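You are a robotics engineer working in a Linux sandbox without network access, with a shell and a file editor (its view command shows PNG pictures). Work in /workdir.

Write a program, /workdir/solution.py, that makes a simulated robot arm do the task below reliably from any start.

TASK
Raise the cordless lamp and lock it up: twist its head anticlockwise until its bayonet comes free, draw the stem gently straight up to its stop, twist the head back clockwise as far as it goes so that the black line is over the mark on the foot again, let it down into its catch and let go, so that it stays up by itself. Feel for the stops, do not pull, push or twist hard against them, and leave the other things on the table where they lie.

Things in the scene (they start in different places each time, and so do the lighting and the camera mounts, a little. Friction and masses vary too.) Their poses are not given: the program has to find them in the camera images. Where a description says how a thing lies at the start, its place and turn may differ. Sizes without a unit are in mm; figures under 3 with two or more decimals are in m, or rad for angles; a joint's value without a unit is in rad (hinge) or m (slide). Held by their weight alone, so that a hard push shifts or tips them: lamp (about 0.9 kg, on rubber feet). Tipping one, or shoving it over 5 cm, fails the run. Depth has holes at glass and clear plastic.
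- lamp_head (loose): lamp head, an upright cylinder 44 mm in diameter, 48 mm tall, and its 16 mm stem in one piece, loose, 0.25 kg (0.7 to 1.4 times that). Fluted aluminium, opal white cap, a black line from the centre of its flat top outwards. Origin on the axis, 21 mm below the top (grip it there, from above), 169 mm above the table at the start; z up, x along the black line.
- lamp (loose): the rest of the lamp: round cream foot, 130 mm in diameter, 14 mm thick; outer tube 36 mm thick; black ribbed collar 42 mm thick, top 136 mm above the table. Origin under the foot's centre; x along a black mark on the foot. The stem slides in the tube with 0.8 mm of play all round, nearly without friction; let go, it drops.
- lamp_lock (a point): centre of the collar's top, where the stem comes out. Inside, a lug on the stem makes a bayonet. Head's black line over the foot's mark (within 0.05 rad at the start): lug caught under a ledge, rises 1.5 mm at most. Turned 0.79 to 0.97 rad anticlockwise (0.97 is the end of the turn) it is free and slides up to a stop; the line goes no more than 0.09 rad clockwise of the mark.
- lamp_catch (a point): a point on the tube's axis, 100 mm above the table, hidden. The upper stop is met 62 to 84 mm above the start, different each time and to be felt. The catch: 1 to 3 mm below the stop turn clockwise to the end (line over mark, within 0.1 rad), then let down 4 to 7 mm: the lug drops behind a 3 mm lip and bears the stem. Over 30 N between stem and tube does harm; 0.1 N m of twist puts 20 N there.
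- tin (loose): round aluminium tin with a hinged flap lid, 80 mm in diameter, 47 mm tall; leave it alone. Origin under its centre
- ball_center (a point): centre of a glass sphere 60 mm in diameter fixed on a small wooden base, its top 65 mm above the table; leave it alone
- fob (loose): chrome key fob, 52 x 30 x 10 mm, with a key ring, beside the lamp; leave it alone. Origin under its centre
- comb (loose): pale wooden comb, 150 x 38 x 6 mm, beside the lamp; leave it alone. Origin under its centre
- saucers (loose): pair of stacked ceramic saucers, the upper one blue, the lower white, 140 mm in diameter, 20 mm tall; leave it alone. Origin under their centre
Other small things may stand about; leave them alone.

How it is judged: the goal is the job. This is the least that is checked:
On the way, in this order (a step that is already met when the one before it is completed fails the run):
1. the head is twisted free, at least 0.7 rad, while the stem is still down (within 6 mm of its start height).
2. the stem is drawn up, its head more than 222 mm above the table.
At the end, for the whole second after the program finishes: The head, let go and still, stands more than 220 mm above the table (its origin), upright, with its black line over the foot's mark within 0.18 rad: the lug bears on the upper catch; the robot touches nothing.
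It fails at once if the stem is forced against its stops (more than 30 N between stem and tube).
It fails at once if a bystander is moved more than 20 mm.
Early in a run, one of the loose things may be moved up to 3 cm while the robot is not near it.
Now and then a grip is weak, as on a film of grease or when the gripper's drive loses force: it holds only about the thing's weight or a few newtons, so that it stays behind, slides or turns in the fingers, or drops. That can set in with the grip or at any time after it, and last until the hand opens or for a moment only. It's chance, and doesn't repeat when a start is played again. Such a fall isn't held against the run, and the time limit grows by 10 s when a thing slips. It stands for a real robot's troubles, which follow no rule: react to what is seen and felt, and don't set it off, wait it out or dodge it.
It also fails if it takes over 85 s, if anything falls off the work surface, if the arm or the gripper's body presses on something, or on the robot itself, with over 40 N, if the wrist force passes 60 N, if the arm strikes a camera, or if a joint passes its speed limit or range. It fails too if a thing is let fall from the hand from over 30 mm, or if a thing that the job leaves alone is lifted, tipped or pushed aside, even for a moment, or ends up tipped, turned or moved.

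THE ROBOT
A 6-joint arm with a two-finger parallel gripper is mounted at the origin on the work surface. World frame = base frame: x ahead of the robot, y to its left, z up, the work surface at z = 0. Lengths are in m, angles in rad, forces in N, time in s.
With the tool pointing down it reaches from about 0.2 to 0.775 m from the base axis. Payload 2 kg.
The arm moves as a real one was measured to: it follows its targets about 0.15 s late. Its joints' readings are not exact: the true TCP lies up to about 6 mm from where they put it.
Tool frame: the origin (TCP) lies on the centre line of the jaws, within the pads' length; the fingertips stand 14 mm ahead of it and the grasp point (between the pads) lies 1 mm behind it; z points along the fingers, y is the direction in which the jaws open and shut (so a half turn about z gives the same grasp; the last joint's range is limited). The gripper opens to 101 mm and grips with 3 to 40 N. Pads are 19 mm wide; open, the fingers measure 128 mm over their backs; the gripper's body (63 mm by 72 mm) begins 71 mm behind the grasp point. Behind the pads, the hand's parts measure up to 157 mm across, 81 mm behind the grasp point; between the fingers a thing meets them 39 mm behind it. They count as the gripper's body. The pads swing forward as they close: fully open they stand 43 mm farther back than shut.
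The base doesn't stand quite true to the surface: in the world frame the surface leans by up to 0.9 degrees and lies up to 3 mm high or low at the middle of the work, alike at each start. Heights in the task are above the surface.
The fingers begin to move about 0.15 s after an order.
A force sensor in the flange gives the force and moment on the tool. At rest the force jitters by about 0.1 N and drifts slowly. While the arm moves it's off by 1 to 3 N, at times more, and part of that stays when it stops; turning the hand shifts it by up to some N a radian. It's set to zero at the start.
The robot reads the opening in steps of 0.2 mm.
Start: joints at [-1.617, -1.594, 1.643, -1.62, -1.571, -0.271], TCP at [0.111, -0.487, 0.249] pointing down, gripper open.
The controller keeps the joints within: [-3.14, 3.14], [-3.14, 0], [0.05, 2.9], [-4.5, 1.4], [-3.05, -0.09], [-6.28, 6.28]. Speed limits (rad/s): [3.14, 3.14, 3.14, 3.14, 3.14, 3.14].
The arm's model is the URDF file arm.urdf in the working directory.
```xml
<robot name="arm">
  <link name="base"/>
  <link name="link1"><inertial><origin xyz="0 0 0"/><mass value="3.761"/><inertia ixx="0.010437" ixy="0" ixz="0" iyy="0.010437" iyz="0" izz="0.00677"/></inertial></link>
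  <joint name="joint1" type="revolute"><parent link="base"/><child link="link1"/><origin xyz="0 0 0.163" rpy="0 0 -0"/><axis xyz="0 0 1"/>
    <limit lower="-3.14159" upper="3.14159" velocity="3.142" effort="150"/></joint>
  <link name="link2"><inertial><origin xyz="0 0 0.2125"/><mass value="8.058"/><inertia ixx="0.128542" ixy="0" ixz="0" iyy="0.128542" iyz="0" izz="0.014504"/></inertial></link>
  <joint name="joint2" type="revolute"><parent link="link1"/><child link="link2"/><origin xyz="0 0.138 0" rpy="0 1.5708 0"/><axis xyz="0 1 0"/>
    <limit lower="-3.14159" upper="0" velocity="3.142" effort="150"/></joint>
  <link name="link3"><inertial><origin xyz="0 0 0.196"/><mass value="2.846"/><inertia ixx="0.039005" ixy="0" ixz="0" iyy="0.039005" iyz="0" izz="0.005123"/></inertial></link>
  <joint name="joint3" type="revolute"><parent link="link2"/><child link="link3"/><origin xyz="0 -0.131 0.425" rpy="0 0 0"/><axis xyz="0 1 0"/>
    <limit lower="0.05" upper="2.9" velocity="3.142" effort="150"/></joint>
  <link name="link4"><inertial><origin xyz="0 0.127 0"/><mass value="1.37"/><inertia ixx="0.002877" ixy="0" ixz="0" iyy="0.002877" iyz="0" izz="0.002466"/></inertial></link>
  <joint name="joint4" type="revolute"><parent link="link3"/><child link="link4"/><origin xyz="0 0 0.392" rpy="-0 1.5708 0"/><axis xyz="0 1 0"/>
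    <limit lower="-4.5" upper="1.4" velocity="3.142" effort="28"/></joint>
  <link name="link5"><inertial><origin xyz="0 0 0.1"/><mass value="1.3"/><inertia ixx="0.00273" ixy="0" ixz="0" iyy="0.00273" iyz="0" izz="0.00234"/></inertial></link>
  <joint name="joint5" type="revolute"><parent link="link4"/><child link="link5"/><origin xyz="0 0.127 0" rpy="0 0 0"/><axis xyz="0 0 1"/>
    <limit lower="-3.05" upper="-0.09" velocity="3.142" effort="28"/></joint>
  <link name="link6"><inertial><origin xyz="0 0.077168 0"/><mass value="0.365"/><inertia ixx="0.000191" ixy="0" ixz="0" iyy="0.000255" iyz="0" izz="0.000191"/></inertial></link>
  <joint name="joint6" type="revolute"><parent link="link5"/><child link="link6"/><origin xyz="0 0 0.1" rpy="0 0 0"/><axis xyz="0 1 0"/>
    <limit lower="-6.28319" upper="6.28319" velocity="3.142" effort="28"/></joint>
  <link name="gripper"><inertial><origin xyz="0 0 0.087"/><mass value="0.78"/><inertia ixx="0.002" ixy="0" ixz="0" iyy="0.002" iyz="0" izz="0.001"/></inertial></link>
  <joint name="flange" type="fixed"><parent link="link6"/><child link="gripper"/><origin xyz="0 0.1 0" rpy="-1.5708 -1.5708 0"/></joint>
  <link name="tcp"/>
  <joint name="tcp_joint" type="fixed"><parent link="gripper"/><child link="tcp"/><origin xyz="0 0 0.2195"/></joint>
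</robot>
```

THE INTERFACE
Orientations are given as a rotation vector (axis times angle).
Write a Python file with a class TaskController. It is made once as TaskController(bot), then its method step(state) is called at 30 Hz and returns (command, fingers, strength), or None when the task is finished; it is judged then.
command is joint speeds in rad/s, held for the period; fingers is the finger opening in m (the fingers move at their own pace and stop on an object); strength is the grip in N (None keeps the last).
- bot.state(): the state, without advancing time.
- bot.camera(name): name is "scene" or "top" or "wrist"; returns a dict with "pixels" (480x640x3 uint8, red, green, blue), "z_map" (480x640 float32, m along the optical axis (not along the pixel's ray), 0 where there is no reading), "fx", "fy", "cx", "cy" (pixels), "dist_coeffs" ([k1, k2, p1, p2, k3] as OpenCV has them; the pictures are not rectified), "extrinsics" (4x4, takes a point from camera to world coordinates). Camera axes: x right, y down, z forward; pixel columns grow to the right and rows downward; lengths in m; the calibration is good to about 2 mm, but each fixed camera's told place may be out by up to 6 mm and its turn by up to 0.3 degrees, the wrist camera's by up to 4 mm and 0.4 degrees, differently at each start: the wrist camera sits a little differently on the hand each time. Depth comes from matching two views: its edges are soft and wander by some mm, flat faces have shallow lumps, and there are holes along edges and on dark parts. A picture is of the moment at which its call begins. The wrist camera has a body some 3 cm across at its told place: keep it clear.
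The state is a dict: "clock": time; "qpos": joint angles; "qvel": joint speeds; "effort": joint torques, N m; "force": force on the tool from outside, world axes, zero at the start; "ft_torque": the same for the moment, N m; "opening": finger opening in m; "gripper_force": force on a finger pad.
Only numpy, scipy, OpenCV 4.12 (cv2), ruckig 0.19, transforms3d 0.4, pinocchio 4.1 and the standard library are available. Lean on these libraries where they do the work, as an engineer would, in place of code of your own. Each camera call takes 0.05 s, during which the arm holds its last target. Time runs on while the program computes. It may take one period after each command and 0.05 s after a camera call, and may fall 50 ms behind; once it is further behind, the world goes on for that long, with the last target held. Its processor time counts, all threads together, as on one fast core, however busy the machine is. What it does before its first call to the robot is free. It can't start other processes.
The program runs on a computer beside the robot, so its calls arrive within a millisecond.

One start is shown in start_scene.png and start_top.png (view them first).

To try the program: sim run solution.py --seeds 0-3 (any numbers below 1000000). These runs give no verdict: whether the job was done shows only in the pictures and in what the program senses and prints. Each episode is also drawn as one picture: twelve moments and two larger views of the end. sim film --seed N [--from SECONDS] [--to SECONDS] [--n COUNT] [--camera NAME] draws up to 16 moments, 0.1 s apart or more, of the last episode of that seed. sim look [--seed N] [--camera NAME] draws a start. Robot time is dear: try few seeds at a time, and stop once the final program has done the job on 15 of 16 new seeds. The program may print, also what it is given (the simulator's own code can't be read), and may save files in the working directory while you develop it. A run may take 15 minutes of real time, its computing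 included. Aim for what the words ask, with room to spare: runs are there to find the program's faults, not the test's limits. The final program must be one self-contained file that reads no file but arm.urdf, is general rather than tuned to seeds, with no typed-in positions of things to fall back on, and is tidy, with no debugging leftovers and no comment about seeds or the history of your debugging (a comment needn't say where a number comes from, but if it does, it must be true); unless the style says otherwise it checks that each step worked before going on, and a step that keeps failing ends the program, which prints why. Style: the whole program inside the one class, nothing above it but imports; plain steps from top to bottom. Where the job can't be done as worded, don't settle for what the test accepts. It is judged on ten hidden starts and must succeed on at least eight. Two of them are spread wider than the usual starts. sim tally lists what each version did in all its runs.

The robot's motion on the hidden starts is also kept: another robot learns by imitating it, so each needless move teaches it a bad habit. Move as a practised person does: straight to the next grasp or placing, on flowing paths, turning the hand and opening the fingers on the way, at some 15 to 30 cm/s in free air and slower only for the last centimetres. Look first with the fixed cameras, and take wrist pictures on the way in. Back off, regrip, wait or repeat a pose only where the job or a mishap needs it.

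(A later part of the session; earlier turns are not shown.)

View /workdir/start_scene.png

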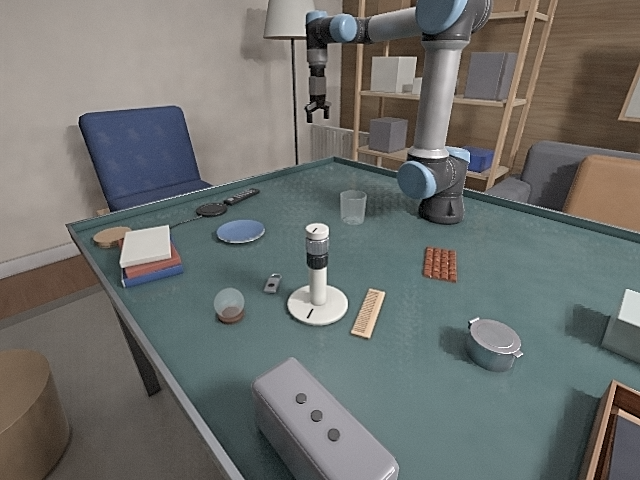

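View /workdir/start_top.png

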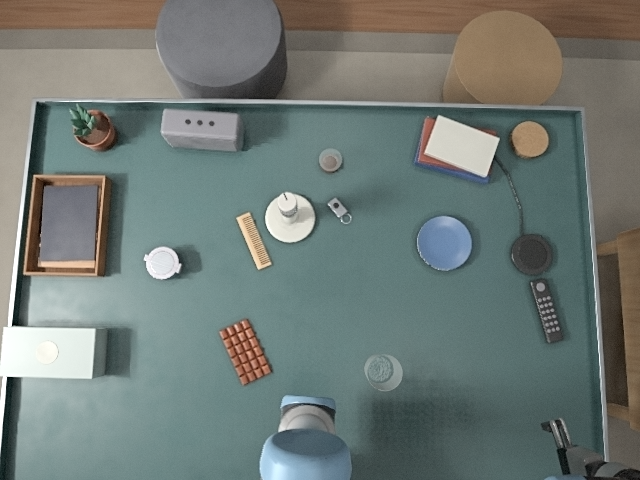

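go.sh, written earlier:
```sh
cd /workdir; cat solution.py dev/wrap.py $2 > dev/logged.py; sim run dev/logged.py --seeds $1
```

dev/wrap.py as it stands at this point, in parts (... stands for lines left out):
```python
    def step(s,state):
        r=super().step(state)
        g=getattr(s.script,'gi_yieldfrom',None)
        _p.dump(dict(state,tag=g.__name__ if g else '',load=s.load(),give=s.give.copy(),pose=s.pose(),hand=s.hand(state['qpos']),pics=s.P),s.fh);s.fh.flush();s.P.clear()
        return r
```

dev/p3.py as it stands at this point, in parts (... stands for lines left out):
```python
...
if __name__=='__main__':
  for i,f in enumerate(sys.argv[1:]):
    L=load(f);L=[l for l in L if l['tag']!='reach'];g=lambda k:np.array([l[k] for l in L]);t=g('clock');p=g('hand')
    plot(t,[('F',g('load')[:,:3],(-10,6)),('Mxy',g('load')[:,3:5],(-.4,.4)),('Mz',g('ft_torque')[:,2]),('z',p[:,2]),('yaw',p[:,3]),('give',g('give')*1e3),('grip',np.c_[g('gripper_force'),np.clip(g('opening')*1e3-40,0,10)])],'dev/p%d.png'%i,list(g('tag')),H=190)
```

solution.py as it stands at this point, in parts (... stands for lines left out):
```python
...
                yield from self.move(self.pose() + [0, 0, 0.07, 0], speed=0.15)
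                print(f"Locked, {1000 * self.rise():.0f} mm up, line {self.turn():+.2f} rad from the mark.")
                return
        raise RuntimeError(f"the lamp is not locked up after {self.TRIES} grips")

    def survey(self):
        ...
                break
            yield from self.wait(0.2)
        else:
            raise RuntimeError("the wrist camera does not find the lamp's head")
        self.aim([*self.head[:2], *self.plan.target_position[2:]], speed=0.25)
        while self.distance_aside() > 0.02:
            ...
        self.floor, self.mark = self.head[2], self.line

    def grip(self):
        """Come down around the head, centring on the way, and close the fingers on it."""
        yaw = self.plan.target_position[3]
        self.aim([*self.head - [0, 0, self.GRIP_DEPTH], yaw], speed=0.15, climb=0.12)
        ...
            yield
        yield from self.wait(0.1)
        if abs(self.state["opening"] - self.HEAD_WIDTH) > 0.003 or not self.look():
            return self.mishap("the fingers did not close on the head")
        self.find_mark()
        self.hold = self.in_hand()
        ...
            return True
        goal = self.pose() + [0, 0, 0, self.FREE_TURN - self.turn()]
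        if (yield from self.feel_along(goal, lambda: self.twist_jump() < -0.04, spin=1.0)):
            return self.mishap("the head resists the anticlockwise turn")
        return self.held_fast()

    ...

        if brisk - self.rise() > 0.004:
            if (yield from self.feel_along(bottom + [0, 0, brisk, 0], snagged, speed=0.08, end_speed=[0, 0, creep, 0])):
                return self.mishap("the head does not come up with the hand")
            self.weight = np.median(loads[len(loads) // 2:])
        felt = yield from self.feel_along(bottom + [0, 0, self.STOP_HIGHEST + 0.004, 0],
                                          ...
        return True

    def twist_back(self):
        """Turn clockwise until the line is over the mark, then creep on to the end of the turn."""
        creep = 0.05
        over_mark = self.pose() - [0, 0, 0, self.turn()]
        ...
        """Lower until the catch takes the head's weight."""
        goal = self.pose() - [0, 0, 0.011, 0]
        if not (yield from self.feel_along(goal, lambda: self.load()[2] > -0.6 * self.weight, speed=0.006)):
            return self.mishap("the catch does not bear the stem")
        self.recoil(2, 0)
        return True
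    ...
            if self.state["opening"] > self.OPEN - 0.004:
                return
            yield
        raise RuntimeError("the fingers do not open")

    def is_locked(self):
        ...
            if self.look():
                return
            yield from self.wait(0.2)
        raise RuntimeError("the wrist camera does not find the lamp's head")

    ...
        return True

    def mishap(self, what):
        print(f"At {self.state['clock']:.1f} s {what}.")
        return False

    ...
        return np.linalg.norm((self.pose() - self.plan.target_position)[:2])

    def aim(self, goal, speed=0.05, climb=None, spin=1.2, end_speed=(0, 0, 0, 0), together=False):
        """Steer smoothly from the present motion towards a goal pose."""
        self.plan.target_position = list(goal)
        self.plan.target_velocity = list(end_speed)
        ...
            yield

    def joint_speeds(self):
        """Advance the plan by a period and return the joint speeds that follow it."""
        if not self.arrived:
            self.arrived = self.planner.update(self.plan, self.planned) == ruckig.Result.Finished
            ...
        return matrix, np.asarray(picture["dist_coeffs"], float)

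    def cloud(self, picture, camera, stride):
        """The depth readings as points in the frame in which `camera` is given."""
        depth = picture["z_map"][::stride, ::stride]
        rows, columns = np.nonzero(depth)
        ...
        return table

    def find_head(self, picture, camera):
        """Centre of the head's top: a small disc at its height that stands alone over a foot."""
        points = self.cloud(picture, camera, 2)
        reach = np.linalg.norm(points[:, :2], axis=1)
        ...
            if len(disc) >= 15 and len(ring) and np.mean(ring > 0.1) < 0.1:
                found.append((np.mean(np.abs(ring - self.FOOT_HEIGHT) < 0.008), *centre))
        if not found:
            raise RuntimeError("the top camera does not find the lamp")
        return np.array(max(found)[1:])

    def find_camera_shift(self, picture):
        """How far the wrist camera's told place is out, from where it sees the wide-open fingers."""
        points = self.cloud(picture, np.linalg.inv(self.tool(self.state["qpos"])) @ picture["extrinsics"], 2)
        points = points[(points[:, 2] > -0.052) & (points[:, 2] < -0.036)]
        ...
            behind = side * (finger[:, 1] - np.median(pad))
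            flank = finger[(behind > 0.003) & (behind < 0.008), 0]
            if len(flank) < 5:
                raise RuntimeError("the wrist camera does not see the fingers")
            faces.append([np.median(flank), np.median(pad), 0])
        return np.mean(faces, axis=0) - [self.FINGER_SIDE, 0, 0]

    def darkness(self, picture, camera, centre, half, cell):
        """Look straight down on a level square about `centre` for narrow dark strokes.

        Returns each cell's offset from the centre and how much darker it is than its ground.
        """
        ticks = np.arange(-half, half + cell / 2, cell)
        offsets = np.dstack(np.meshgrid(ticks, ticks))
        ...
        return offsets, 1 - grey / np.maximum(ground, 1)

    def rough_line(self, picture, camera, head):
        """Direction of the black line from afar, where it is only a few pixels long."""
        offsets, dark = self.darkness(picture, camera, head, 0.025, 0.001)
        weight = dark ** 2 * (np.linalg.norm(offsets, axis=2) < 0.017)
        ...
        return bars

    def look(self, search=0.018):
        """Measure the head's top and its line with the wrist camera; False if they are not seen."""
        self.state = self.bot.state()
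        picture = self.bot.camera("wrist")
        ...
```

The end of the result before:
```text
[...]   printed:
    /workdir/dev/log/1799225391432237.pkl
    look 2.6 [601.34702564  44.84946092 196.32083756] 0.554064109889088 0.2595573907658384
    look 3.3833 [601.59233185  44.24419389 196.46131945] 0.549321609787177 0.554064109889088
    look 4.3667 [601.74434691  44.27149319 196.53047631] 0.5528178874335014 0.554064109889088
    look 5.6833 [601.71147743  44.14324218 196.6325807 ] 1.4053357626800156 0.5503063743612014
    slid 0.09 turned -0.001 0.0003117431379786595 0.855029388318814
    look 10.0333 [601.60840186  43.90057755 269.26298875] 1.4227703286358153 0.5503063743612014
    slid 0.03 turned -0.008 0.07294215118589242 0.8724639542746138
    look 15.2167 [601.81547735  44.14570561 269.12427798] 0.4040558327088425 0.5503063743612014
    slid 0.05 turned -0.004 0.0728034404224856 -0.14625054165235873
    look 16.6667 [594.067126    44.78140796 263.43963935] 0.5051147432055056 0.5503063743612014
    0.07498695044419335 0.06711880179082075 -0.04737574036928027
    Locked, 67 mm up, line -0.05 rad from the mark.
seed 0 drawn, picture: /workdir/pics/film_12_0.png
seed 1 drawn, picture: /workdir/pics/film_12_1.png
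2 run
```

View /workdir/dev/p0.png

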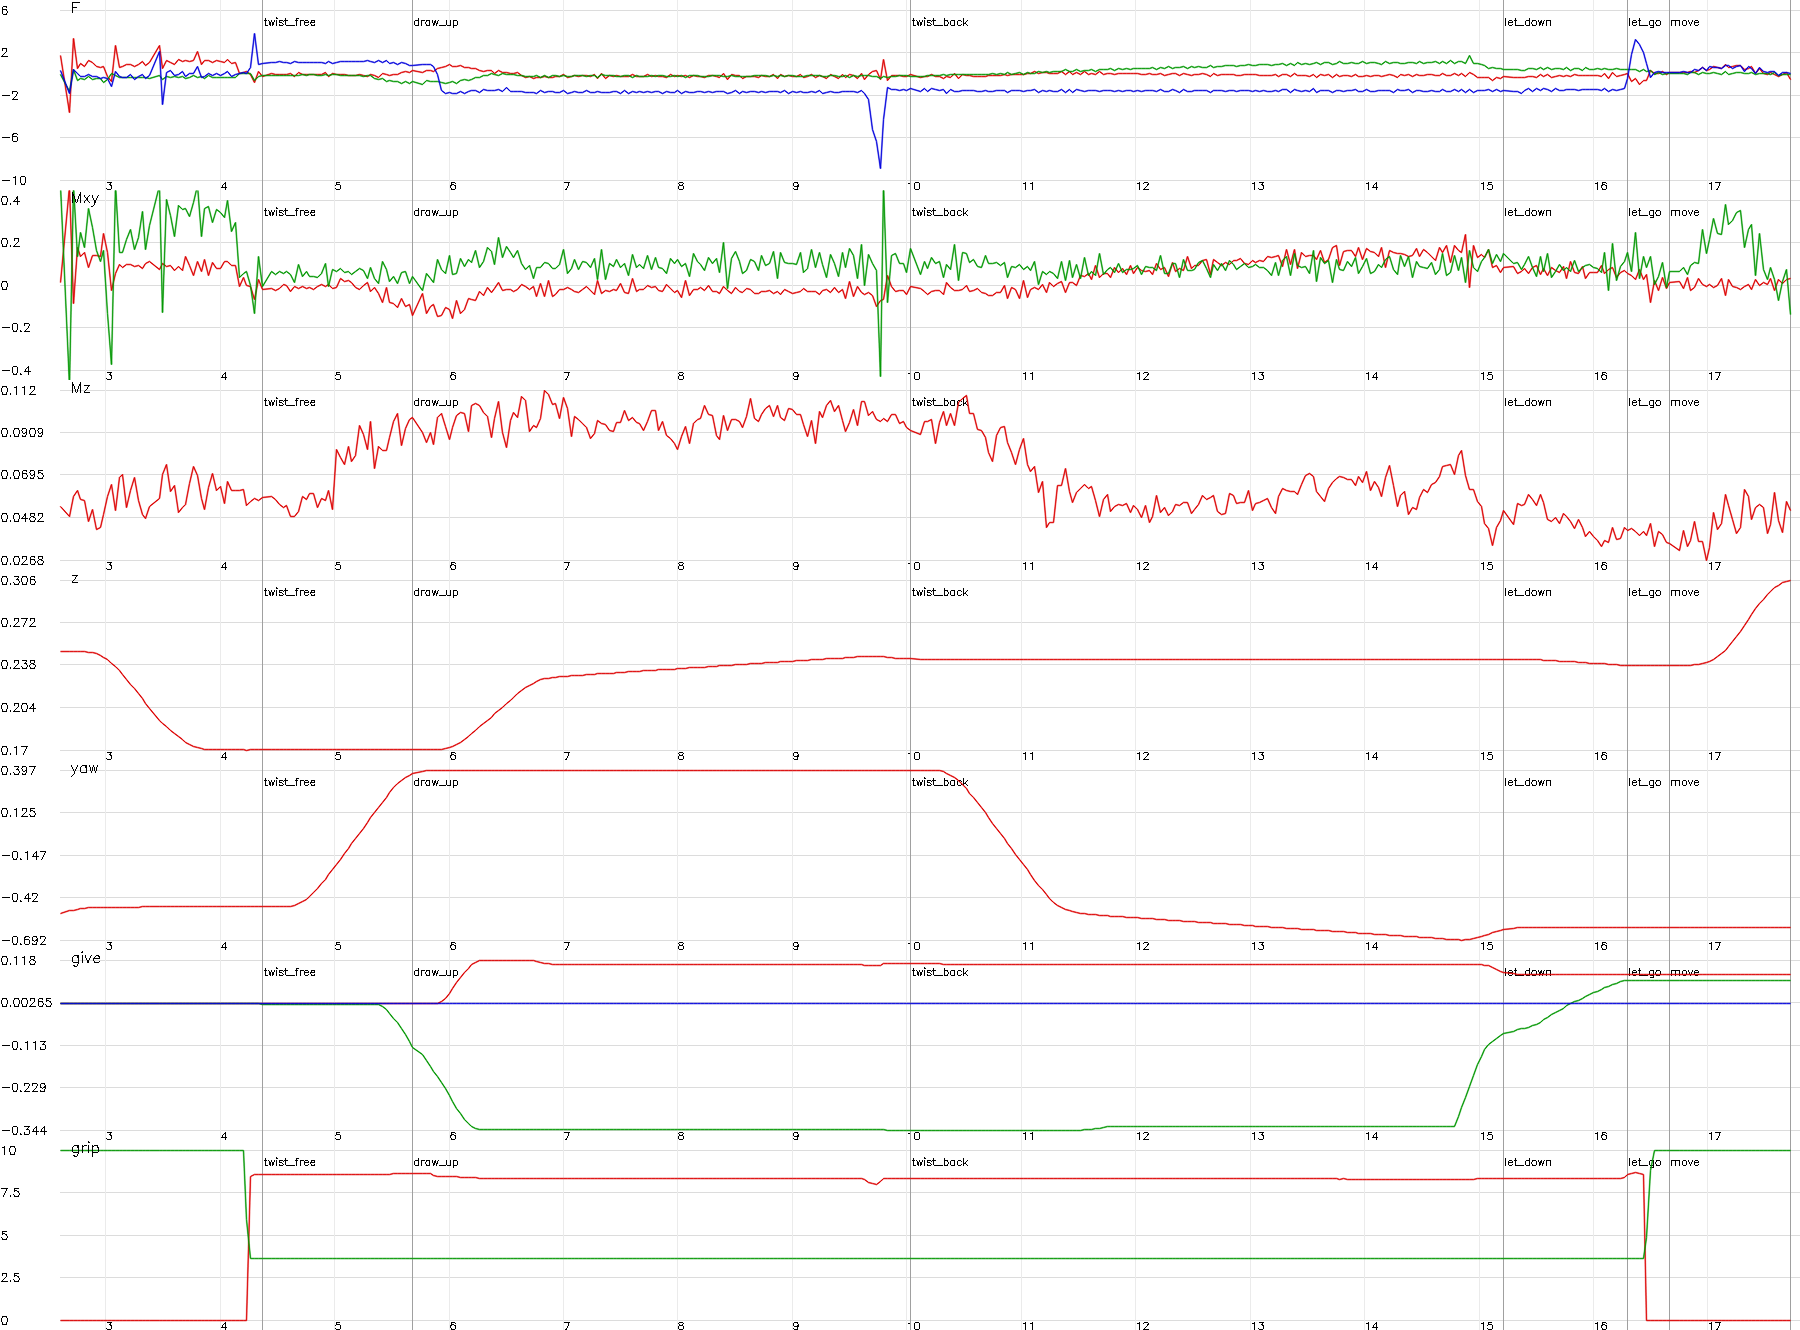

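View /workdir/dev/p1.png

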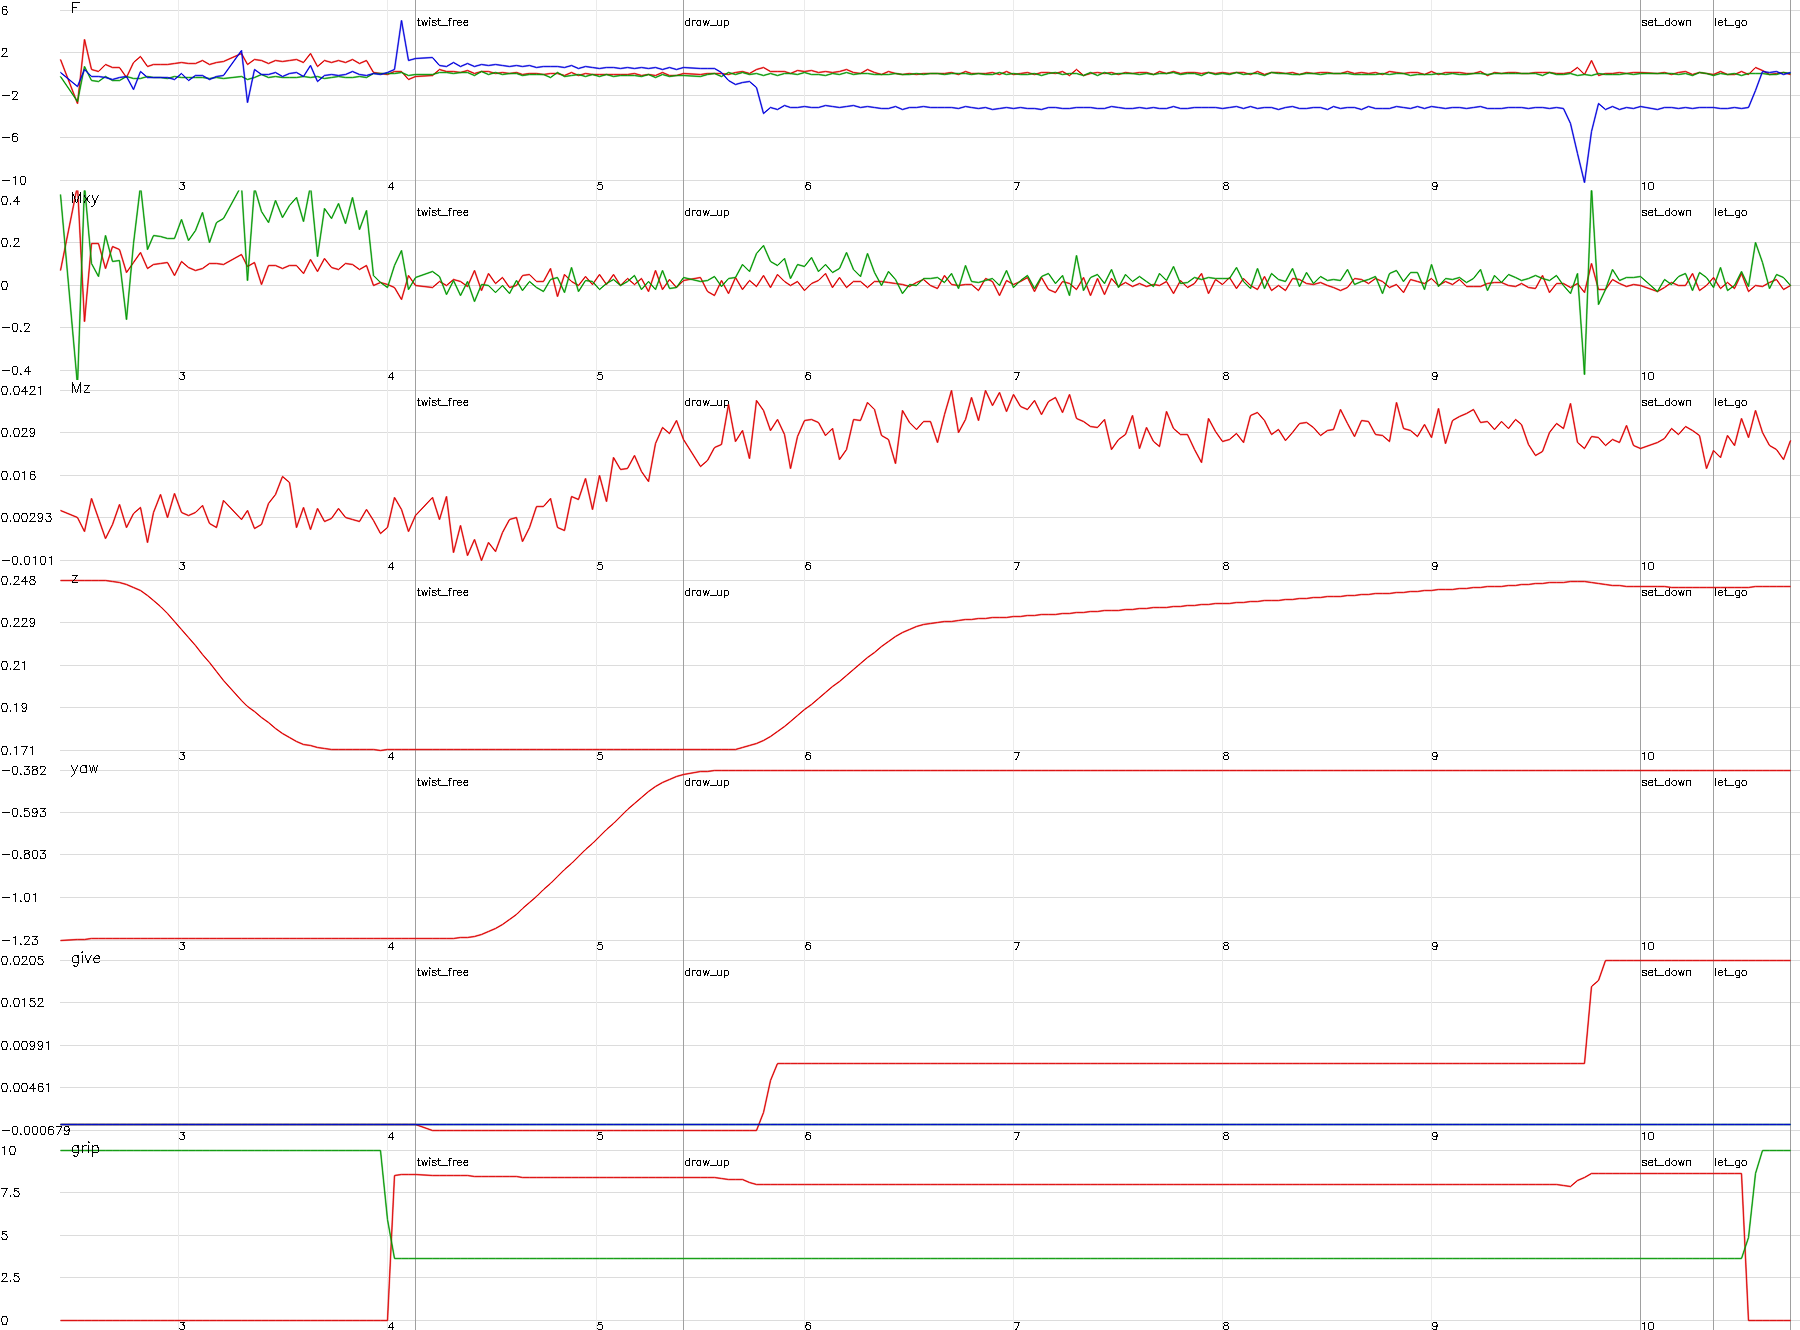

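```bash
cd /workdir; cat > solution.py <<'E'
from collections import deque

import cv2
import numpy as np
import pinocchio as pin
import ruckig
from scipy.spatial.transform import Rotation


class TaskController:
    """Raises the cordless lamp and locks it in its upper catch.

    The job is the generator `job`; each of its yields is one control period.
    Poses are (x, y, z, yaw) in the table frame, whose z is the surface's normal and
    so the lamp's axis; the hand always points straight down it. The head's "rise"
    is its height above its start, its "turn" the angle from the mark to its line.
    """

    DT = 1 / 30
    TRIES = 4

    # The lamp.
    TOP_HEIGHT = 0.190          # head's top above the table, stem down
    FOOT_HEIGHT = 0.014
    HEAD_WIDTH = 0.044
    LINE_START = 0.002          # from the axis to the black line's inner end
    FREE_TURN = 0.88            # middle of the turns at which the stem can rise
    STOP_LOWEST, STOP_HIGHEST = 0.062, 0.084
    UNDER_STOP = 0.002          # how far below the upper stop the head is turned back

    # The robot.
    FINGER_SIDE = 0.0106        # tool x of the fingers' faces towards the wrist camera
    ROTOR_INERTIA = np.array([2.0, 2.0, 2.0, 0.2, 0.2, 0.2])
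    GRIP_DEPTH = 0.026          # TCP below the head's top with the pads about its origin
    OPEN, SHUT = 0.072, 0.034
    STRENGTH = 6.0
    CREEP, CREEP_SPIN = 0.006, 0.12     # speeds at which stops are felt for

    def __init__(self, bot):
        self.bot = bot
        self.model = pin.buildModelFromUrdf("arm.urdf")
        self.model.armature = self.ROTOR_INERTIA
        self.data = self.model.createData()
        self.tcp = self.model.getFrameId("tcp")
        self.planner = ruckig.Ruckig(4, self.DT)
        self.plan = ruckig.InputParameter(4)
        self.planned = ruckig.OutputParameter(4)
        self.arrived = True
        self.give = np.zeros(3)             # how far the hand has yielded to the tube
        self.fingers = self.OPEN
        self.history = deque(maxlen=3)
        self.forces = deque([np.zeros(3)], maxlen=6)
        self.twists = deque(maxlen=6)
        self.tare = np.zeros(3)
        self.weight = None                  # the head's, once it has been lifted
        self.stop = None                    # rise at the upper stop, once it has been felt
        self.script = self.job()

    def step(self, state):
        self.state = state
        self.feel()
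        try:
            next(self.script)
        except StopIteration:
            return None
        except RuntimeError as reason:
            print(f"Giving up: {reason}.")
            return None
        return self.joint_speeds(), self.fingers, self.STRENGTH

    # ------------------------------------------------------------------ the job

    def job(self):
        self.survey()
        yield from self.reach()
        for _ in range(self.TRIES):
            seated = ((yield from self.grip())
                      and (yield from self.twist_free())
                      and (yield from self.draw_up())
                      and (yield from self.twist_back())
                      and (yield from self.let_down()))
            if not seated:
                yield from self.set_down()
            yield from self.let_go()
            if self.is_locked():
                yield from self.move(self.pose() + [0, 0, 0.05, 0], speed=0.15)
                print(f"Locked {1000 * self.rise():.0f} mm up, the line {self.turn():+.2f} rad from the mark.")
                return
        raise RuntimeError(f"the lamp is not locked up after {self.TRIES} grips")

    def survey(self):
        """Find the table, the lamp, and the wrist camera's true place on the hand."""
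        top, wrist = self.bot.camera("top"), self.bot.camera("wrist")
        plane = self.find_table(top)
        slope = (plane[:2] + self.find_table(wrist)[:2]) / 2
        self.table = np.eye(4)              # table frame to world
        self.table[:3, :3] = Rotation.from_rotvec([slope[1], -slope[0], 0]).as_matrix()
        self.table[2, 3] = plane[2]
        camera = np.linalg.inv(self.table) @ top["extrinsics"]
        self.head = self.find_head(top, camera)
        self.line = self.rough_line(top, camera)
        self.camera_shift = self.find_camera_shift(wrist)
        self.joints = np.array(self.state["qpos"])
        self.plan.current_position = self.hand()

    def reach(self):
        """Fly over the lamp, turning the wrist camera to the side of the foot's mark."""
        start = self.pose()
        turn = self.wrap(self.line - self.FREE_TURN / 2 - start[3])
        height = max(start[2], self.head[2] + 0.05)
        yaw = start[3] + turn - np.clip(turn, -0.3, 0.3)
        way = self.head[:2] - start[:2]
        self.aim([*self.head[:2], height, yaw], speed=0.29 * np.abs(way).max() / np.linalg.norm(way), straight=True)
        while np.linalg.norm(self.hand()[:2] - self.head[:2]) > 0.04:
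            yield
        yield from self.find_again(search=0.08)
        self.floor, self.mark = self.head[2], self.line
        self.aim([*self.head[:2], height, yaw], speed=0.2)
        while np.linalg.norm(self.pose()[:2] - self.head[:2]) > 0.02:
            yield

    def grip(self):
        """Come down around the head, centring on the way, and close the fingers on it."""
        yaw = self.plan.target_position[3]
        if self.rise() < 0.01:
            self.give[:] = 0
            self.aim([*self.head - [0, 0, self.GRIP_DEPTH], yaw], speed=0.12)
            while self.pose()[2] > self.head[2] - 0.008:
                yield
            yield from self.find_again()
            self.axis = self.head[:2]
        else:
            # A raised head leans in the tube: the jaws, closing along the lean, set it upright.
            lean = self.head[:2] - self.axis
            yaw += self.wrap(2 * (np.arctan2(lean[1], lean[0]) - np.pi / 2 - yaw)) / 2
        yield from self.move([*self.axis, self.head[2] - self.GRIP_DEPTH, yaw], speed=0.12)
        self.fingers = self.SHUT
        yield from self.wait(0.27)
        self.tare = np.mean(list(self.forces)[-3:], axis=0)
        for _ in self.wait(0.7):
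            if self.state["gripper_force"] > self.STRENGTH / 2:
                break
            yield
        yield from self.wait(0.07)
        if not self.holds_head():
            return self.mishap("the fingers did not close on the head")
        self.find_mark()
        return True

    def twist_free(self):
        """Turn anticlockwise until the lug is clear of its ledge."""
        if self.rise() > 0.01:
            return True
        for _ in range(2):
            if abs(self.turn() - self.FREE_TURN) < 0.04:
                break
            if (yield from self.feel_along(self.placing(turn=self.FREE_TURN), self.twist_resisted, spin=1.0)):
                return self.mishap("the head resists the anticlockwise turn")
            if not self.holds_head():
                return self.mishap("the head slipped out of the fingers")
        return abs(self.turn() - self.FREE_TURN) < 0.06 or self.mishap("the head turns in the fingers")

    def draw_up(self):
        """Lift briskly to just short of where the stop can be, creep up to it, and ease off."""
        clear = self.hand()[2] + 0.003
        pulls = []

        def lost():
            return self.hand()[2] > clear and not self.carrying()

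        def lost_or_snagged():
            pulls.append(self.pull())
            return lost() or self.pull(2) > 5.5

        def pressing():
            return self.pull() > self.weight + 1.0

        short = (self.stop or self.STOP_LOWEST) - 0.003
        if self.rise() < 0.01:
            if (yield from self.feel_along(self.placing(rise=short), lost_or_snagged,
                                           speed=0.08, end_speed=[0, 0, self.CREEP, 0])):
                return self.mishap("the head does not come up with the hand")
            self.weight = np.median(pulls[-10:])
        for _ in range(self.TRIES):
            felt = yield from self.feel_along(self.placing(rise=self.STOP_HIGHEST + 0.008),
                                              lambda: lost() or pressing(), recoil=[0, 0, -self.UNDER_STOP, 0])
            if not felt or lost():
                return self.mishap("the head slid from the fingers before the upper stop")
            yield
            lasting = pressing()            # a stop goes on pressing; a jolt in the grip does not
            yield from self.wait(0.23)
            if not self.holds_head():
                return self.mishap("the head slid in the fingers")
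            borne = abs(self.pull(3) - self.weight) < 0.6
            if lasting and borne and self.rise() > self.STOP_LOWEST - 0.005:
                self.stop = self.rise() + self.UNDER_STOP
                return True
            self.weight = self.pull(3)
        return self.mishap("no clear upper stop is felt")

    def twist_back(self):
        """Turn clockwise until the line is over the mark, then creep on to the end of the turn."""
        for _ in range(2):
            over_mark = self.placing(turn=0)

            def hindered():
                over_slot = self.wrap(self.hand()[3] - over_mark[3]) > 0.6
                return self.twist_resisted() or (over_slot and abs(self.pull(2) - self.weight) > 0.8)

            if not (yield from self.feel_along(over_mark - [0, 0, 0, 0.02], hindered,
                                               spin=1.0, end_speed=[0, 0, 0, -self.CREEP_SPIN])):
                # At the end the lug first pushes the stem aside in its play, then resists the twist.
                across = np.array([-np.sin(self.mark), np.cos(self.mark), 0])
                push, twist = self.force(3) @ across, np.mean(list(self.twists)[-3:])
                yield from self.feel_along(
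                    over_mark - [0, 0, 0, 0.22],
                    lambda: self.force(2) @ across > push + 0.5 or self.twists[-1] > twist + 0.025, yielding=False)
            if not self.holds_head():
                return self.mishap("the head slid in the fingers")
            if self.turn() < 0:
                return True
            if self.turn() > 0.6 and self.rise() < self.stop - self.UNDER_STOP - 0.001:
                return self.mishap("the head sank below the catch")
        return self.mishap("the head does not turn back to the mark")

    def let_down(self):
        """Relax the twist and lower the head until the catch takes its weight."""
        goal = self.placing(rise=self.stop - 0.012, turn=max(self.turn(), -0.05))
        if not (yield from self.feel_along(goal, lambda: self.pull() < self.weight - 1.0, spin=0.3)):
            return self.mishap("the catch does not bear the stem")
        return True

    def set_down(self):
        """After a mishap, lower the head until the lamp bears it, so that it can be let go."""
        yield from self.wait(0.4)
        if not self.carrying():
            return
        yield from self.find_again()
        in_slot = self.turn() > 0.8 or self.rise() < (self.stop or self.STOP_LOWEST) - 0.012
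        if in_slot and self.rise() > 0.006:
            yield from self.feel_along(self.placing(rise=0.004), lambda: not self.carrying(),
                                       speed=0.06, end_speed=[0, 0, -self.CREEP, 0])
        if self.carrying():
            yield from self.feel_along(self.placing(rise=-0.003), lambda: self.pull() < 0.5)
        yield from self.wait(0.1)

    def let_go(self):
        """Open the fingers and see where the head has come to rest."""
        self.fingers = self.OPEN
        for _ in self.wait(1.5):
            if self.state["opening"] > self.OPEN - 0.002:
                break
            yield
        else:
            raise RuntimeError("the fingers do not open")
        yield from self.wait(0.1)
        yield from self.find_again()
        self.find_mark()

    def is_locked(self):
        """Whether the head stands up by itself, line over mark, its lug down behind the lip."""
        return self.stop is not None and 0.006 < self.stop - self.rise() < 0.012 and abs(self.turn()) < 0.15

    def mishap(self, what):
        print(f"At {self.state['clock']:.1f} s {what}.")
        return False

    # ------------------------------------------------------------------ the head, as last seen

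    def rise(self):
        return self.head[2] - self.floor

    def turn(self):
        return self.wrap(self.line - self.mark)

    def placing(self, rise=None, turn=None):
        """The hand's pose that brings the head it holds to a rise and a turn."""
        pose = self.pose()
        if rise is not None:
            pose[2] = self.seen_from[2] + rise - self.rise()
        if turn is not None:
            pose[3] += self.wrap(self.seen_from[3] + turn - self.turn() - pose[3])
        return pose

    def holds_head(self):
        """Look whether the head is still well between the pads."""
        return (abs(self.state["opening"] - self.HEAD_WIDTH) < 0.003 and self.look()
                and self.head[2] - self.seen_from[2] > self.GRIP_DEPTH - 0.010)

    def find_again(self, search=0.035):
        for _ in range(self.TRIES):
            if self.look(search):
                return
            yield from self.wait(0.2)
        raise RuntimeError("the wrist camera does not find the lamp's head")

    # ------------------------------------------------------------------ moving

    def pose(self):
        """The pose the arm is being sent to in this period."""
        return np.array(self.plan.current_position)

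    def aim(self, goal, speed=CREEP, spin=1.2, end_speed=(0, 0, 0, 0), straight=False):
        """Steer smoothly from the present motion towards a goal pose."""
        self.plan.target_position = list(goal)
        self.plan.target_velocity = list(end_speed)
        self.plan.max_velocity = [speed, speed, speed, spin]
        self.plan.max_acceleration = [0.6, 0.6, 0.4, 4.0]
        self.plan.max_jerk = [4.0, 4.0, 3.0, 30.0]
        self.plan.synchronization = ruckig.Synchronization.Phase if straight else ruckig.Synchronization.No
        self.arrived = False

    def move(self, goal, **limits):
        self.aim(goal, **limits)
        while not self.arrived:
            yield

    def feel_along(self, goal, felt, recoil=(0, 0, 0, 0), yielding=True, spin=CREEP_SPIN, **limits):
        """Move with the head in hand, yielding sideways to the tube; stop and return True once `felt()`.

        The arm lags behind its target, so stopping means taking the target back to where
        the arm was at the touch, and `recoil` farther.
        """
        self.aim(goal, spin=spin, **limits)
        while not self.arrived:
            if yielding:
                aside = self.force(3)[:2]
                self.give[:2] += 0.001 * self.DT * np.clip(aside - np.clip(aside, -0.3, 0.3), -3, 3)
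            yield
            if felt():
                pose, touch = self.pose(), self.hand(self.history[1])
                pose[2:] += self.wrap(touch[2:] - pose[2:])
                self.plan.current_position = self.plan.target_position = pose + recoil
                self.plan.current_velocity = self.plan.current_acceleration = [0.0] * 4
                self.arrived = True
                return True
        return False

    def wait(self, seconds):
        for _ in range(round(seconds / self.DT)):
            yield

    def joint_speeds(self):
        """Advance the plan by a period and return the joint speeds that follow it."""
        if not self.arrived:
            self.arrived = self.planner.update(self.plan, self.planned) == ruckig.Result.Finished
            self.planned.pass_to_input(self.plan)
        pose = self.pose()
        position = self.table[:3, :3] @ (pose[:3] + self.give) + self.table[:3, 3]
        attitude = self.table[:3, :3] @ Rotation.from_euler("xz", [np.pi, pose[3]]).as_matrix()
        joints = self.joints.copy()
        for _ in range(2):
            tool = self.tool(joints)
            error = np.r_[position - tool[:3, 3], pin.log3(attitude @ tool[:3, :3].T)]
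            joints += np.linalg.solve(self.jacobian(joints), error)
        speeds = (joints - self.joints) / self.DT
        speeds /= max(1.0, np.abs(speeds).max() / 2.5)
        self.joints = self.joints + speeds * self.DT
        return speeds

    def tool(self, joints):
        pin.framesForwardKinematics(self.model, self.data, joints)
        return self.data.oMf[self.tcp].homogeneous.copy()

    def jacobian(self, joints):
        return pin.computeFrameJacobian(self.model, self.data, joints, self.tcp, pin.LOCAL_WORLD_ALIGNED)

    def hand(self, state=None):
        """The hand's measured pose."""
        tool = np.linalg.inv(self.table) @ self.tool((state or self.state)["qpos"])
        return np.r_[tool[:3, 3], np.arctan2(tool[1, 0], tool[0, 0])]

    @staticmethod
    def wrap(angle):
        return (angle + np.pi) % (2 * np.pi) - np.pi

    # ------------------------------------------------------------------ feeling

    def feel(self):
        """Note the twist on the hand, and the force on it a period ago.

        The force is worked out from the joint torques: in motion that is much steadier
        than the flange sensor's reading.
        """
        self.twists.append(self.state["ft_torque"][2])
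        self.history.append(self.state)
        if len(self.history) < 3:
            return
        steps = np.diff([state["clock"] for state in self.history])
        speeds = np.diff([state["qpos"] for state in self.history], axis=0) / steps[:, None]
        middle = self.history[1]
        unloaded = pin.rnea(self.model, self.data, middle["qpos"], speeds.mean(axis=0),
                            (speeds[1] - speeds[0]) / steps.mean())
        self.forces.append(np.linalg.solve(self.jacobian(middle["qpos"]).T, unloaded - middle["effort"])[:3])

    def force(self, samples=1):
        return np.mean(list(self.forces)[-samples:], axis=0) - self.tare

    def pull(self, samples=1):
        """How hard the hand pulls upwards."""
        return -self.force(samples)[2]

    def carrying(self):
        return self.pull(3) > 0.9

    def twist_resisted(self):
        """A sudden change of twist, which the sensor's slow shift with the hand's turn is not."""
        return abs(self.twists[-1] - np.mean(list(self.twists)[:3])) > 0.05

    # ------------------------------------------------------------------ seeing

    @staticmethod
    def lens(picture):
        matrix = np.array([[picture["fx"], 0, picture["cx"]], [0, picture["fy"], picture["cy"]], [0, 0, 1]])
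        return matrix, np.asarray(picture["dist_coeffs"], float)

    def cloud(self, picture, camera, stride):
        """The depth readings as points in the frame in which `camera` is given."""
        depth = picture["z_map"][::stride, ::stride]
        rows, columns = np.nonzero(depth)
        pixels = stride * np.c_[columns, rows].astype(np.float32)
        rays = cv2.undistortPoints(pixels[:, None], *self.lens(picture))[:, 0]
        points = np.c_[rays, np.ones(len(rays))] * depth[rows, columns, None]
        return points @ camera[:3, :3].T + camera[:3, 3]

    def find_table(self, picture):
        """The surface within the arm's reach as (a, b, c) in z = a x + b y + c."""
        points = self.cloud(picture, picture["extrinsics"], 6)
        points = points[(points[:, 0] > 0) & (np.linalg.norm(points[:, :2], axis=1) < 0.8)]
        terms = np.c_[points[:, :2], np.ones(len(points))]
        plane = np.array([0, 0, np.median(points[np.abs(points[:, 2]) < 0.03, 2])])
        for band in (0.01, 0.006, 0.004, 0.003):
            near = np.abs(terms @ plane - points[:, 2]) < band
            plane = np.linalg.lstsq(terms[near], points[near, 2], rcond=None)[0]
        return plane

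    def find_head(self, picture, camera):
        """Centre of the head's top: a small disc at its height that stands alone over a foot."""
        points = self.cloud(picture, camera, 2)
        reach = np.linalg.norm(points[:, :2], axis=1)
        level = points[(np.abs(points[:, 2] - self.TOP_HEIGHT) < 0.018) & (reach > 0.18) & (reach < 0.85)]
        found = []
        while len(level):
            near = np.linalg.norm(level[:, :2] - level[0, :2], axis=1) < 0.06
            disc, level = level[near], level[~near]
            if len(disc) < 15:
                continue
            centre = np.median(disc, axis=0)
            radius = np.linalg.norm(points[:, :2] - centre[:2], axis=1)
            ring = points[(radius > 0.035) & (radius < 0.06), 2]
            if len(ring) and np.mean(ring > 0.1) < 0.15:
                below_top = centre[2] - ring
                found.append((np.mean(np.abs(below_top - self.TOP_HEIGHT + self.FOOT_HEIGHT) < 0.008), *centre))
        if not found:
            raise RuntimeError("the top camera does not find the lamp")
        return np.array(max(found)[1:])

    def find_camera_shift(self, picture):
        """How far the wrist camera's told place is out, from where it sees the wide-open fingers."""
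        points = self.cloud(picture, np.linalg.inv(self.tool(self.state["qpos"])) @ picture["extrinsics"], 2)
        points = points[(points[:, 2] > -0.052) & (points[:, 2] < -0.036)]
        faces = []
        for side in (-1, 1):
            finger = points[np.abs(side * points[:, 1] - self.state["opening"] / 2 - 0.004) < 0.012]
            pad = np.median(finger[np.abs(finger[:, 0]) < 0.004, 1])
            behind_pad = side * (finger[:, 1] - pad)
            flank = finger[(behind_pad > 0.003) & (behind_pad < 0.008), 0]
            if len(flank) < 5:
                raise RuntimeError("the wrist camera does not see the fingers")
            faces.append([np.median(flank), pad, 0])
        return np.mean(faces, axis=0) - [self.FINGER_SIDE, 0, 0]

    def darkness(self, picture, camera, centre, half, cell):
        """Look straight down on a level square about `centre` for narrow dark strokes.

        Returns each cell's offset from the centre and how much darker it is than its ground.
        """
        ticks = np.arange(-half, half + cell / 2, cell)
        offsets = np.dstack(np.meshgrid(ticks, ticks))
        points = np.dstack([offsets, np.zeros(offsets.shape[:2])]) + centre
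        seen = ((points - camera[:3, 3]) @ camera[:3, :3]).reshape(-1, 3)
        pixels = cv2.projectPoints(seen, np.zeros(3), np.zeros(3), *self.lens(picture))[0]
        grey = cv2.remap(cv2.cvtColor(picture["pixels"], cv2.COLOR_RGB2GRAY).astype(np.float32),
                         pixels.reshape(offsets.shape).astype(np.float32), None, cv2.INTER_LINEAR)
        size = 2 * round(0.004 / cell) + 1
        ground = cv2.morphologyEx(grey, cv2.MORPH_CLOSE, cv2.getStructuringElement(cv2.MORPH_ELLIPSE, (size, size)))
        return offsets, 1 - grey / np.maximum(ground, 1)

    def rough_line(self, picture, camera):
        """Direction of the black line from afar, where it is only a few pixels long."""
        offsets, dark = self.darkness(picture, camera, self.head, 0.025, 0.001)
        x, y = np.einsum("ij,ijk->k", dark ** 2 * (np.linalg.norm(offsets, axis=2) < 0.017), offsets)
        return np.arctan2(y, x)

    @staticmethod
    def strokes(offsets, dark, inside, shortest):
        """The straight bars among the dark cells, darkest first: inner end and outward direction."""
        cell = offsets[0, 1, 0] - offsets[0, 0, 0]
        level = max(0.15, np.percentile(dark[inside], 99) / 2)
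        labels = cv2.connectedComponents(((dark > level) & inside).astype(np.uint8))[1]
        bars = []
        for label in np.nonzero(np.bincount(labels.ravel())[1:] * cell ** 2 > 0.002 * shortest)[0] + 1:
            cells, weights = offsets[labels == label], dark[labels == label] - level
            middle = cells.mean(axis=0)
            spread, axes = np.linalg.eigh(np.cov(cells.T, aweights=weights))
            along = axes[:, 1] * np.sign(axes[:, 1] @ middle)
            width, length = np.sqrt(12 * spread[0]), np.sqrt(12) * np.std(cells @ along)
            if length > shortest and width < 0.006:
                bars.append((weights.sum(), middle - along * length / 2, np.arctan2(along[1], along[0])))
        return [bar[1:] for bar in sorted(bars, key=lambda bar: -bar[0])]

    def look(self, search=0.035):
        """Measure the head's top and its line with the wrist camera; False if they are not seen."""
        state, picture = self.bot.state(), self.bot.camera("wrist")
        tool = np.linalg.inv(self.table) @ self.tool(state["qpos"])
        camera = np.linalg.inv(self.table) @ picture["extrinsics"]
        camera[:3, 3] -= tool[:3, :3] @ self.camera_shift
        points = self.cloud(picture, camera, 4)
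        points = points[(np.linalg.norm(points[:, :2] - self.head[:2], axis=1) < search)
                        & (points[:, 2] > self.TOP_HEIGHT - 0.02)]
        local = (points - tool[:3, 3]) @ tool[:3, :3]
        between_fingers = (np.abs(local[:, 1]) < state["opening"] / 2 - 0.003) & (local[:, 2] > -0.038)
        points = points[between_fingers | (local[:, 2] > 0.02)]
        if len(points) < 60:
            return False
        top = points[np.abs(points[:, 2] - np.percentile(points[:, 2], 80, method="nearest")) < 0.002]
        centre = np.r_[top[:, :2].mean(axis=0), np.median(top[:, 2])]
        for _ in range(2):
            offsets, dark = self.darkness(picture, camera, centre, 0.024, 0.0004)
            bars = self.strokes(offsets, dark, np.linalg.norm(offsets, axis=2) < 0.018, 0.010)
            if not bars or np.linalg.norm(bars[0][0]) > 0.008:
                return False
            end, line = bars[0]
            centre[:2] += end - self.LINE_START * np.array([np.cos(line), np.sin(line)])
        self.head, self.line = centre, line
        self.seen_from, self.view = self.hand(state), (picture, camera)
        return True

    def find_mark(self):
        """Refine the mark's direction, at first taken from the line, if the last look shows it."""
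        foot = [*self.axis, self.floor - self.TOP_HEIGHT + self.FOOT_HEIGHT]
        offsets, dark = self.darkness(*self.view, foot, 0.066, 0.0008)
        radius = np.linalg.norm(offsets, axis=2)
        sector = offsets @ [np.cos(self.mark), np.sin(self.mark)] > 0.95 * radius
        bars = self.strokes(offsets, dark, sector & (radius > 0.024) & (radius < 0.063), 0.02)
        if bars and abs(self.wrap(bars[0][1] - self.mark)) < 0.15:
            self.mark = bars[0][1]
E
sed -i 's/load=s.load()/load=s.force()/' dev/wrap.py
cat >> dev/wrap.py <<'E'
    def look(s,*a):
        ok=super().look(*a)
        if not ok: print('LOOK FAILED',s.state['clock'])
        elif hasattr(s,'floor'): s.notes=getattr(s,'notes',[])+['%.1f:r%.1f t%.3f h%.1f'%(s.state['clock'],s.rise()*1e3,s.turn(),1e3*(s.head[2]-s.seen_from[2]))]
        return ok
    def is_locked(s):
        print(' | '.join(s.notes),'stop',s.stop,'w',s.weight,'axis',s.axis.round(3),'mark %.2f'%s.mark,'lean',((s.head[:2]-s.axis)*1e3).round(1));s.notes=[]
        return super().is_locked()
E
sed -i "s/('Mxy',g('load')\[:,3:5\],(-.4,.4))/('Fxy',g('load')[:,:2],(-2,2))/" dev/p3.py
sh dev/go.sh 0-3; python3 dev/p3.py $(ls dev/log/*|tail -4)
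```

```text
seed 0: stopped at 0.10 s: the program stopped with an error, or used up its computing time (0.1 s)
  peaks (forces smoothed over 0.04 s; joint_speed as a share of its limit): {'wrist_N': 0.01, 'joint_speed': 0.0}
  printed:
    Traceback (most recent call last):
      File "/workdir/dev/logged.py", line 562, in step
        _p.dump(dict(state,tag=g.__name__ if g else '',load=s.force(),give=s.give.copy(),pose=s.pose(),hand=s.hand(state['qpos']),pics=s.P),s.fh);s.fh.flush();s.P.clear()
                                                                                                            ~~~~~~^^^^^^^^^^^^^^^
      File "/workdir/dev/logged.py", line 370, in hand
        tool = np.linalg.inv(self.table) @ self.tool((state or self.state)["qpos"])
                                                      ^^^^^^^^^^^^^^^^^^^
    ValueError: The truth value of an array with more than one element is ambiguous. Use a.any() or a.all()
    /workdir/dev/log/1799225596294989.pkl
seed 1: stopped at 0.10 s: the program stopped with an error, or used up its computing time (0.1 s)
  peaks (forces smoothed over 0.04 s; joint_speed as a share of its limit): {'wrist_N': 0.01, 'joint_speed': 0.0}
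  printed:
    Traceback (most recent call last):
      File "/workdir/dev/logged.py", line 562, in step
        _p.dump(dict(state,tag=g.__name__ if g else '',load=s.force(),give=s.give.copy(),pose=s.pose(),hand=s.hand(state['qpos']),pics=s.P),s.fh);s.fh.flush();s.P.clear()
                                                                                                            ~~~~~~^^^^^^^^^^^^^^^
      File "/workdir/dev/logged.py", line 370, in hand
        tool = np.linalg.inv(self.table) @ self.tool((state or self.state)["qpos"])
                                                      ^^^^^^^^^^^^^^^^^^^
    ValueError: The truth value of an array with more than one element is ambiguous. Use a.any() or a.all()
    /workdir/dev/log/1799225596293950.pkl
seed 2: stopped at 0.10 s: the program stopped with an error, or used up its computing time (0.1 s)
  peaks (forces smoothed over 0.04 s; joint_speed as a share of its limit): {'wrist_N': 0.01, 'joint_speed': 0.0}
  printed:
    Traceback (most recent call last):
      File "/workdir/dev/logged.py", line 562, in step
        _p.dump(dict(state,tag=g.__name__ if g else '',load=s.force(),give=s.give.copy(),pose=s.pose(),hand=s.hand(state['qpos']),pics=s.P),s.fh);s.fh.flush();s.P.clear()
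                                                                                                            ~~~~~~^^^^^^^^^^^^^^^
      File "/workdir/dev/logged.py", line 370, in hand
        tool = np.linalg.inv(self.table) @ self.tool((state or self.state)["qpos"])
                                                      ^^^^^^^^^^^^^^^^^^^
    ValueError: The truth value of an array with more than one element is ambiguous. Use a.any() or a.all()
    /workdir/dev/log/1799225596293949.pkl
seed 3: stopped at 0.10 s: the program stopped with an error, or used up its computing time (0.1 s)
  peaks (forces smoothed over 0.04 s; joint_speed as a share of its limit): {'wrist_N': 0.01, 'joint_speed': 0.0}
  printed:
    Traceback (most recent call last):
      File "/workdir/dev/logged.py", line 562, in step
        _p.dump(dict(state,tag=g.__name__ if g else '',load=s.force(),give=s.give.copy(),pose=s.pose(),hand=s.hand(state['qpos']),pics=s.P),s.fh);s.fh.flush();s.P.clear()
                                                                                                            ~~~~~~^^^^^^^^^^^^^^^
      File "/workdir/dev/logged.py", line 370, in hand
        tool = np.linalg.inv(self.table) @ self.tool((state or self.state)["qpos"])
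                                                      ^^^^^^^^^^^^^^^^^^^
    ValueError: The truth value of an array with more than one element is ambiguous. Use a.any() or a.all()
    /workdir/dev/log/1799225596293966.pkl
4 run
Traceback (most recent call last):
  File "/workdir/dev/p3.py", line 10, in <module>
    plot(t,[('F',g('load')[:,:3],(-10,6)),('Fxy',g('load')[:,:2],(-2,2)),('Mz',g('ft_torque')[:,2]),('z',p[:,2]),('yaw',p[:,3]),('give',g('give')*1e3),('grip',np.c_[g('gripper_force'),np.clip(g('opening')*1e3-40,0,10)])],'dev/p%d.png'%i,list(g('tag')),H=190)
                 ~~~~~~~~~^^^^^^
IndexError: too many indices for array: array is 1-dimensional, but 2 were indexed
```

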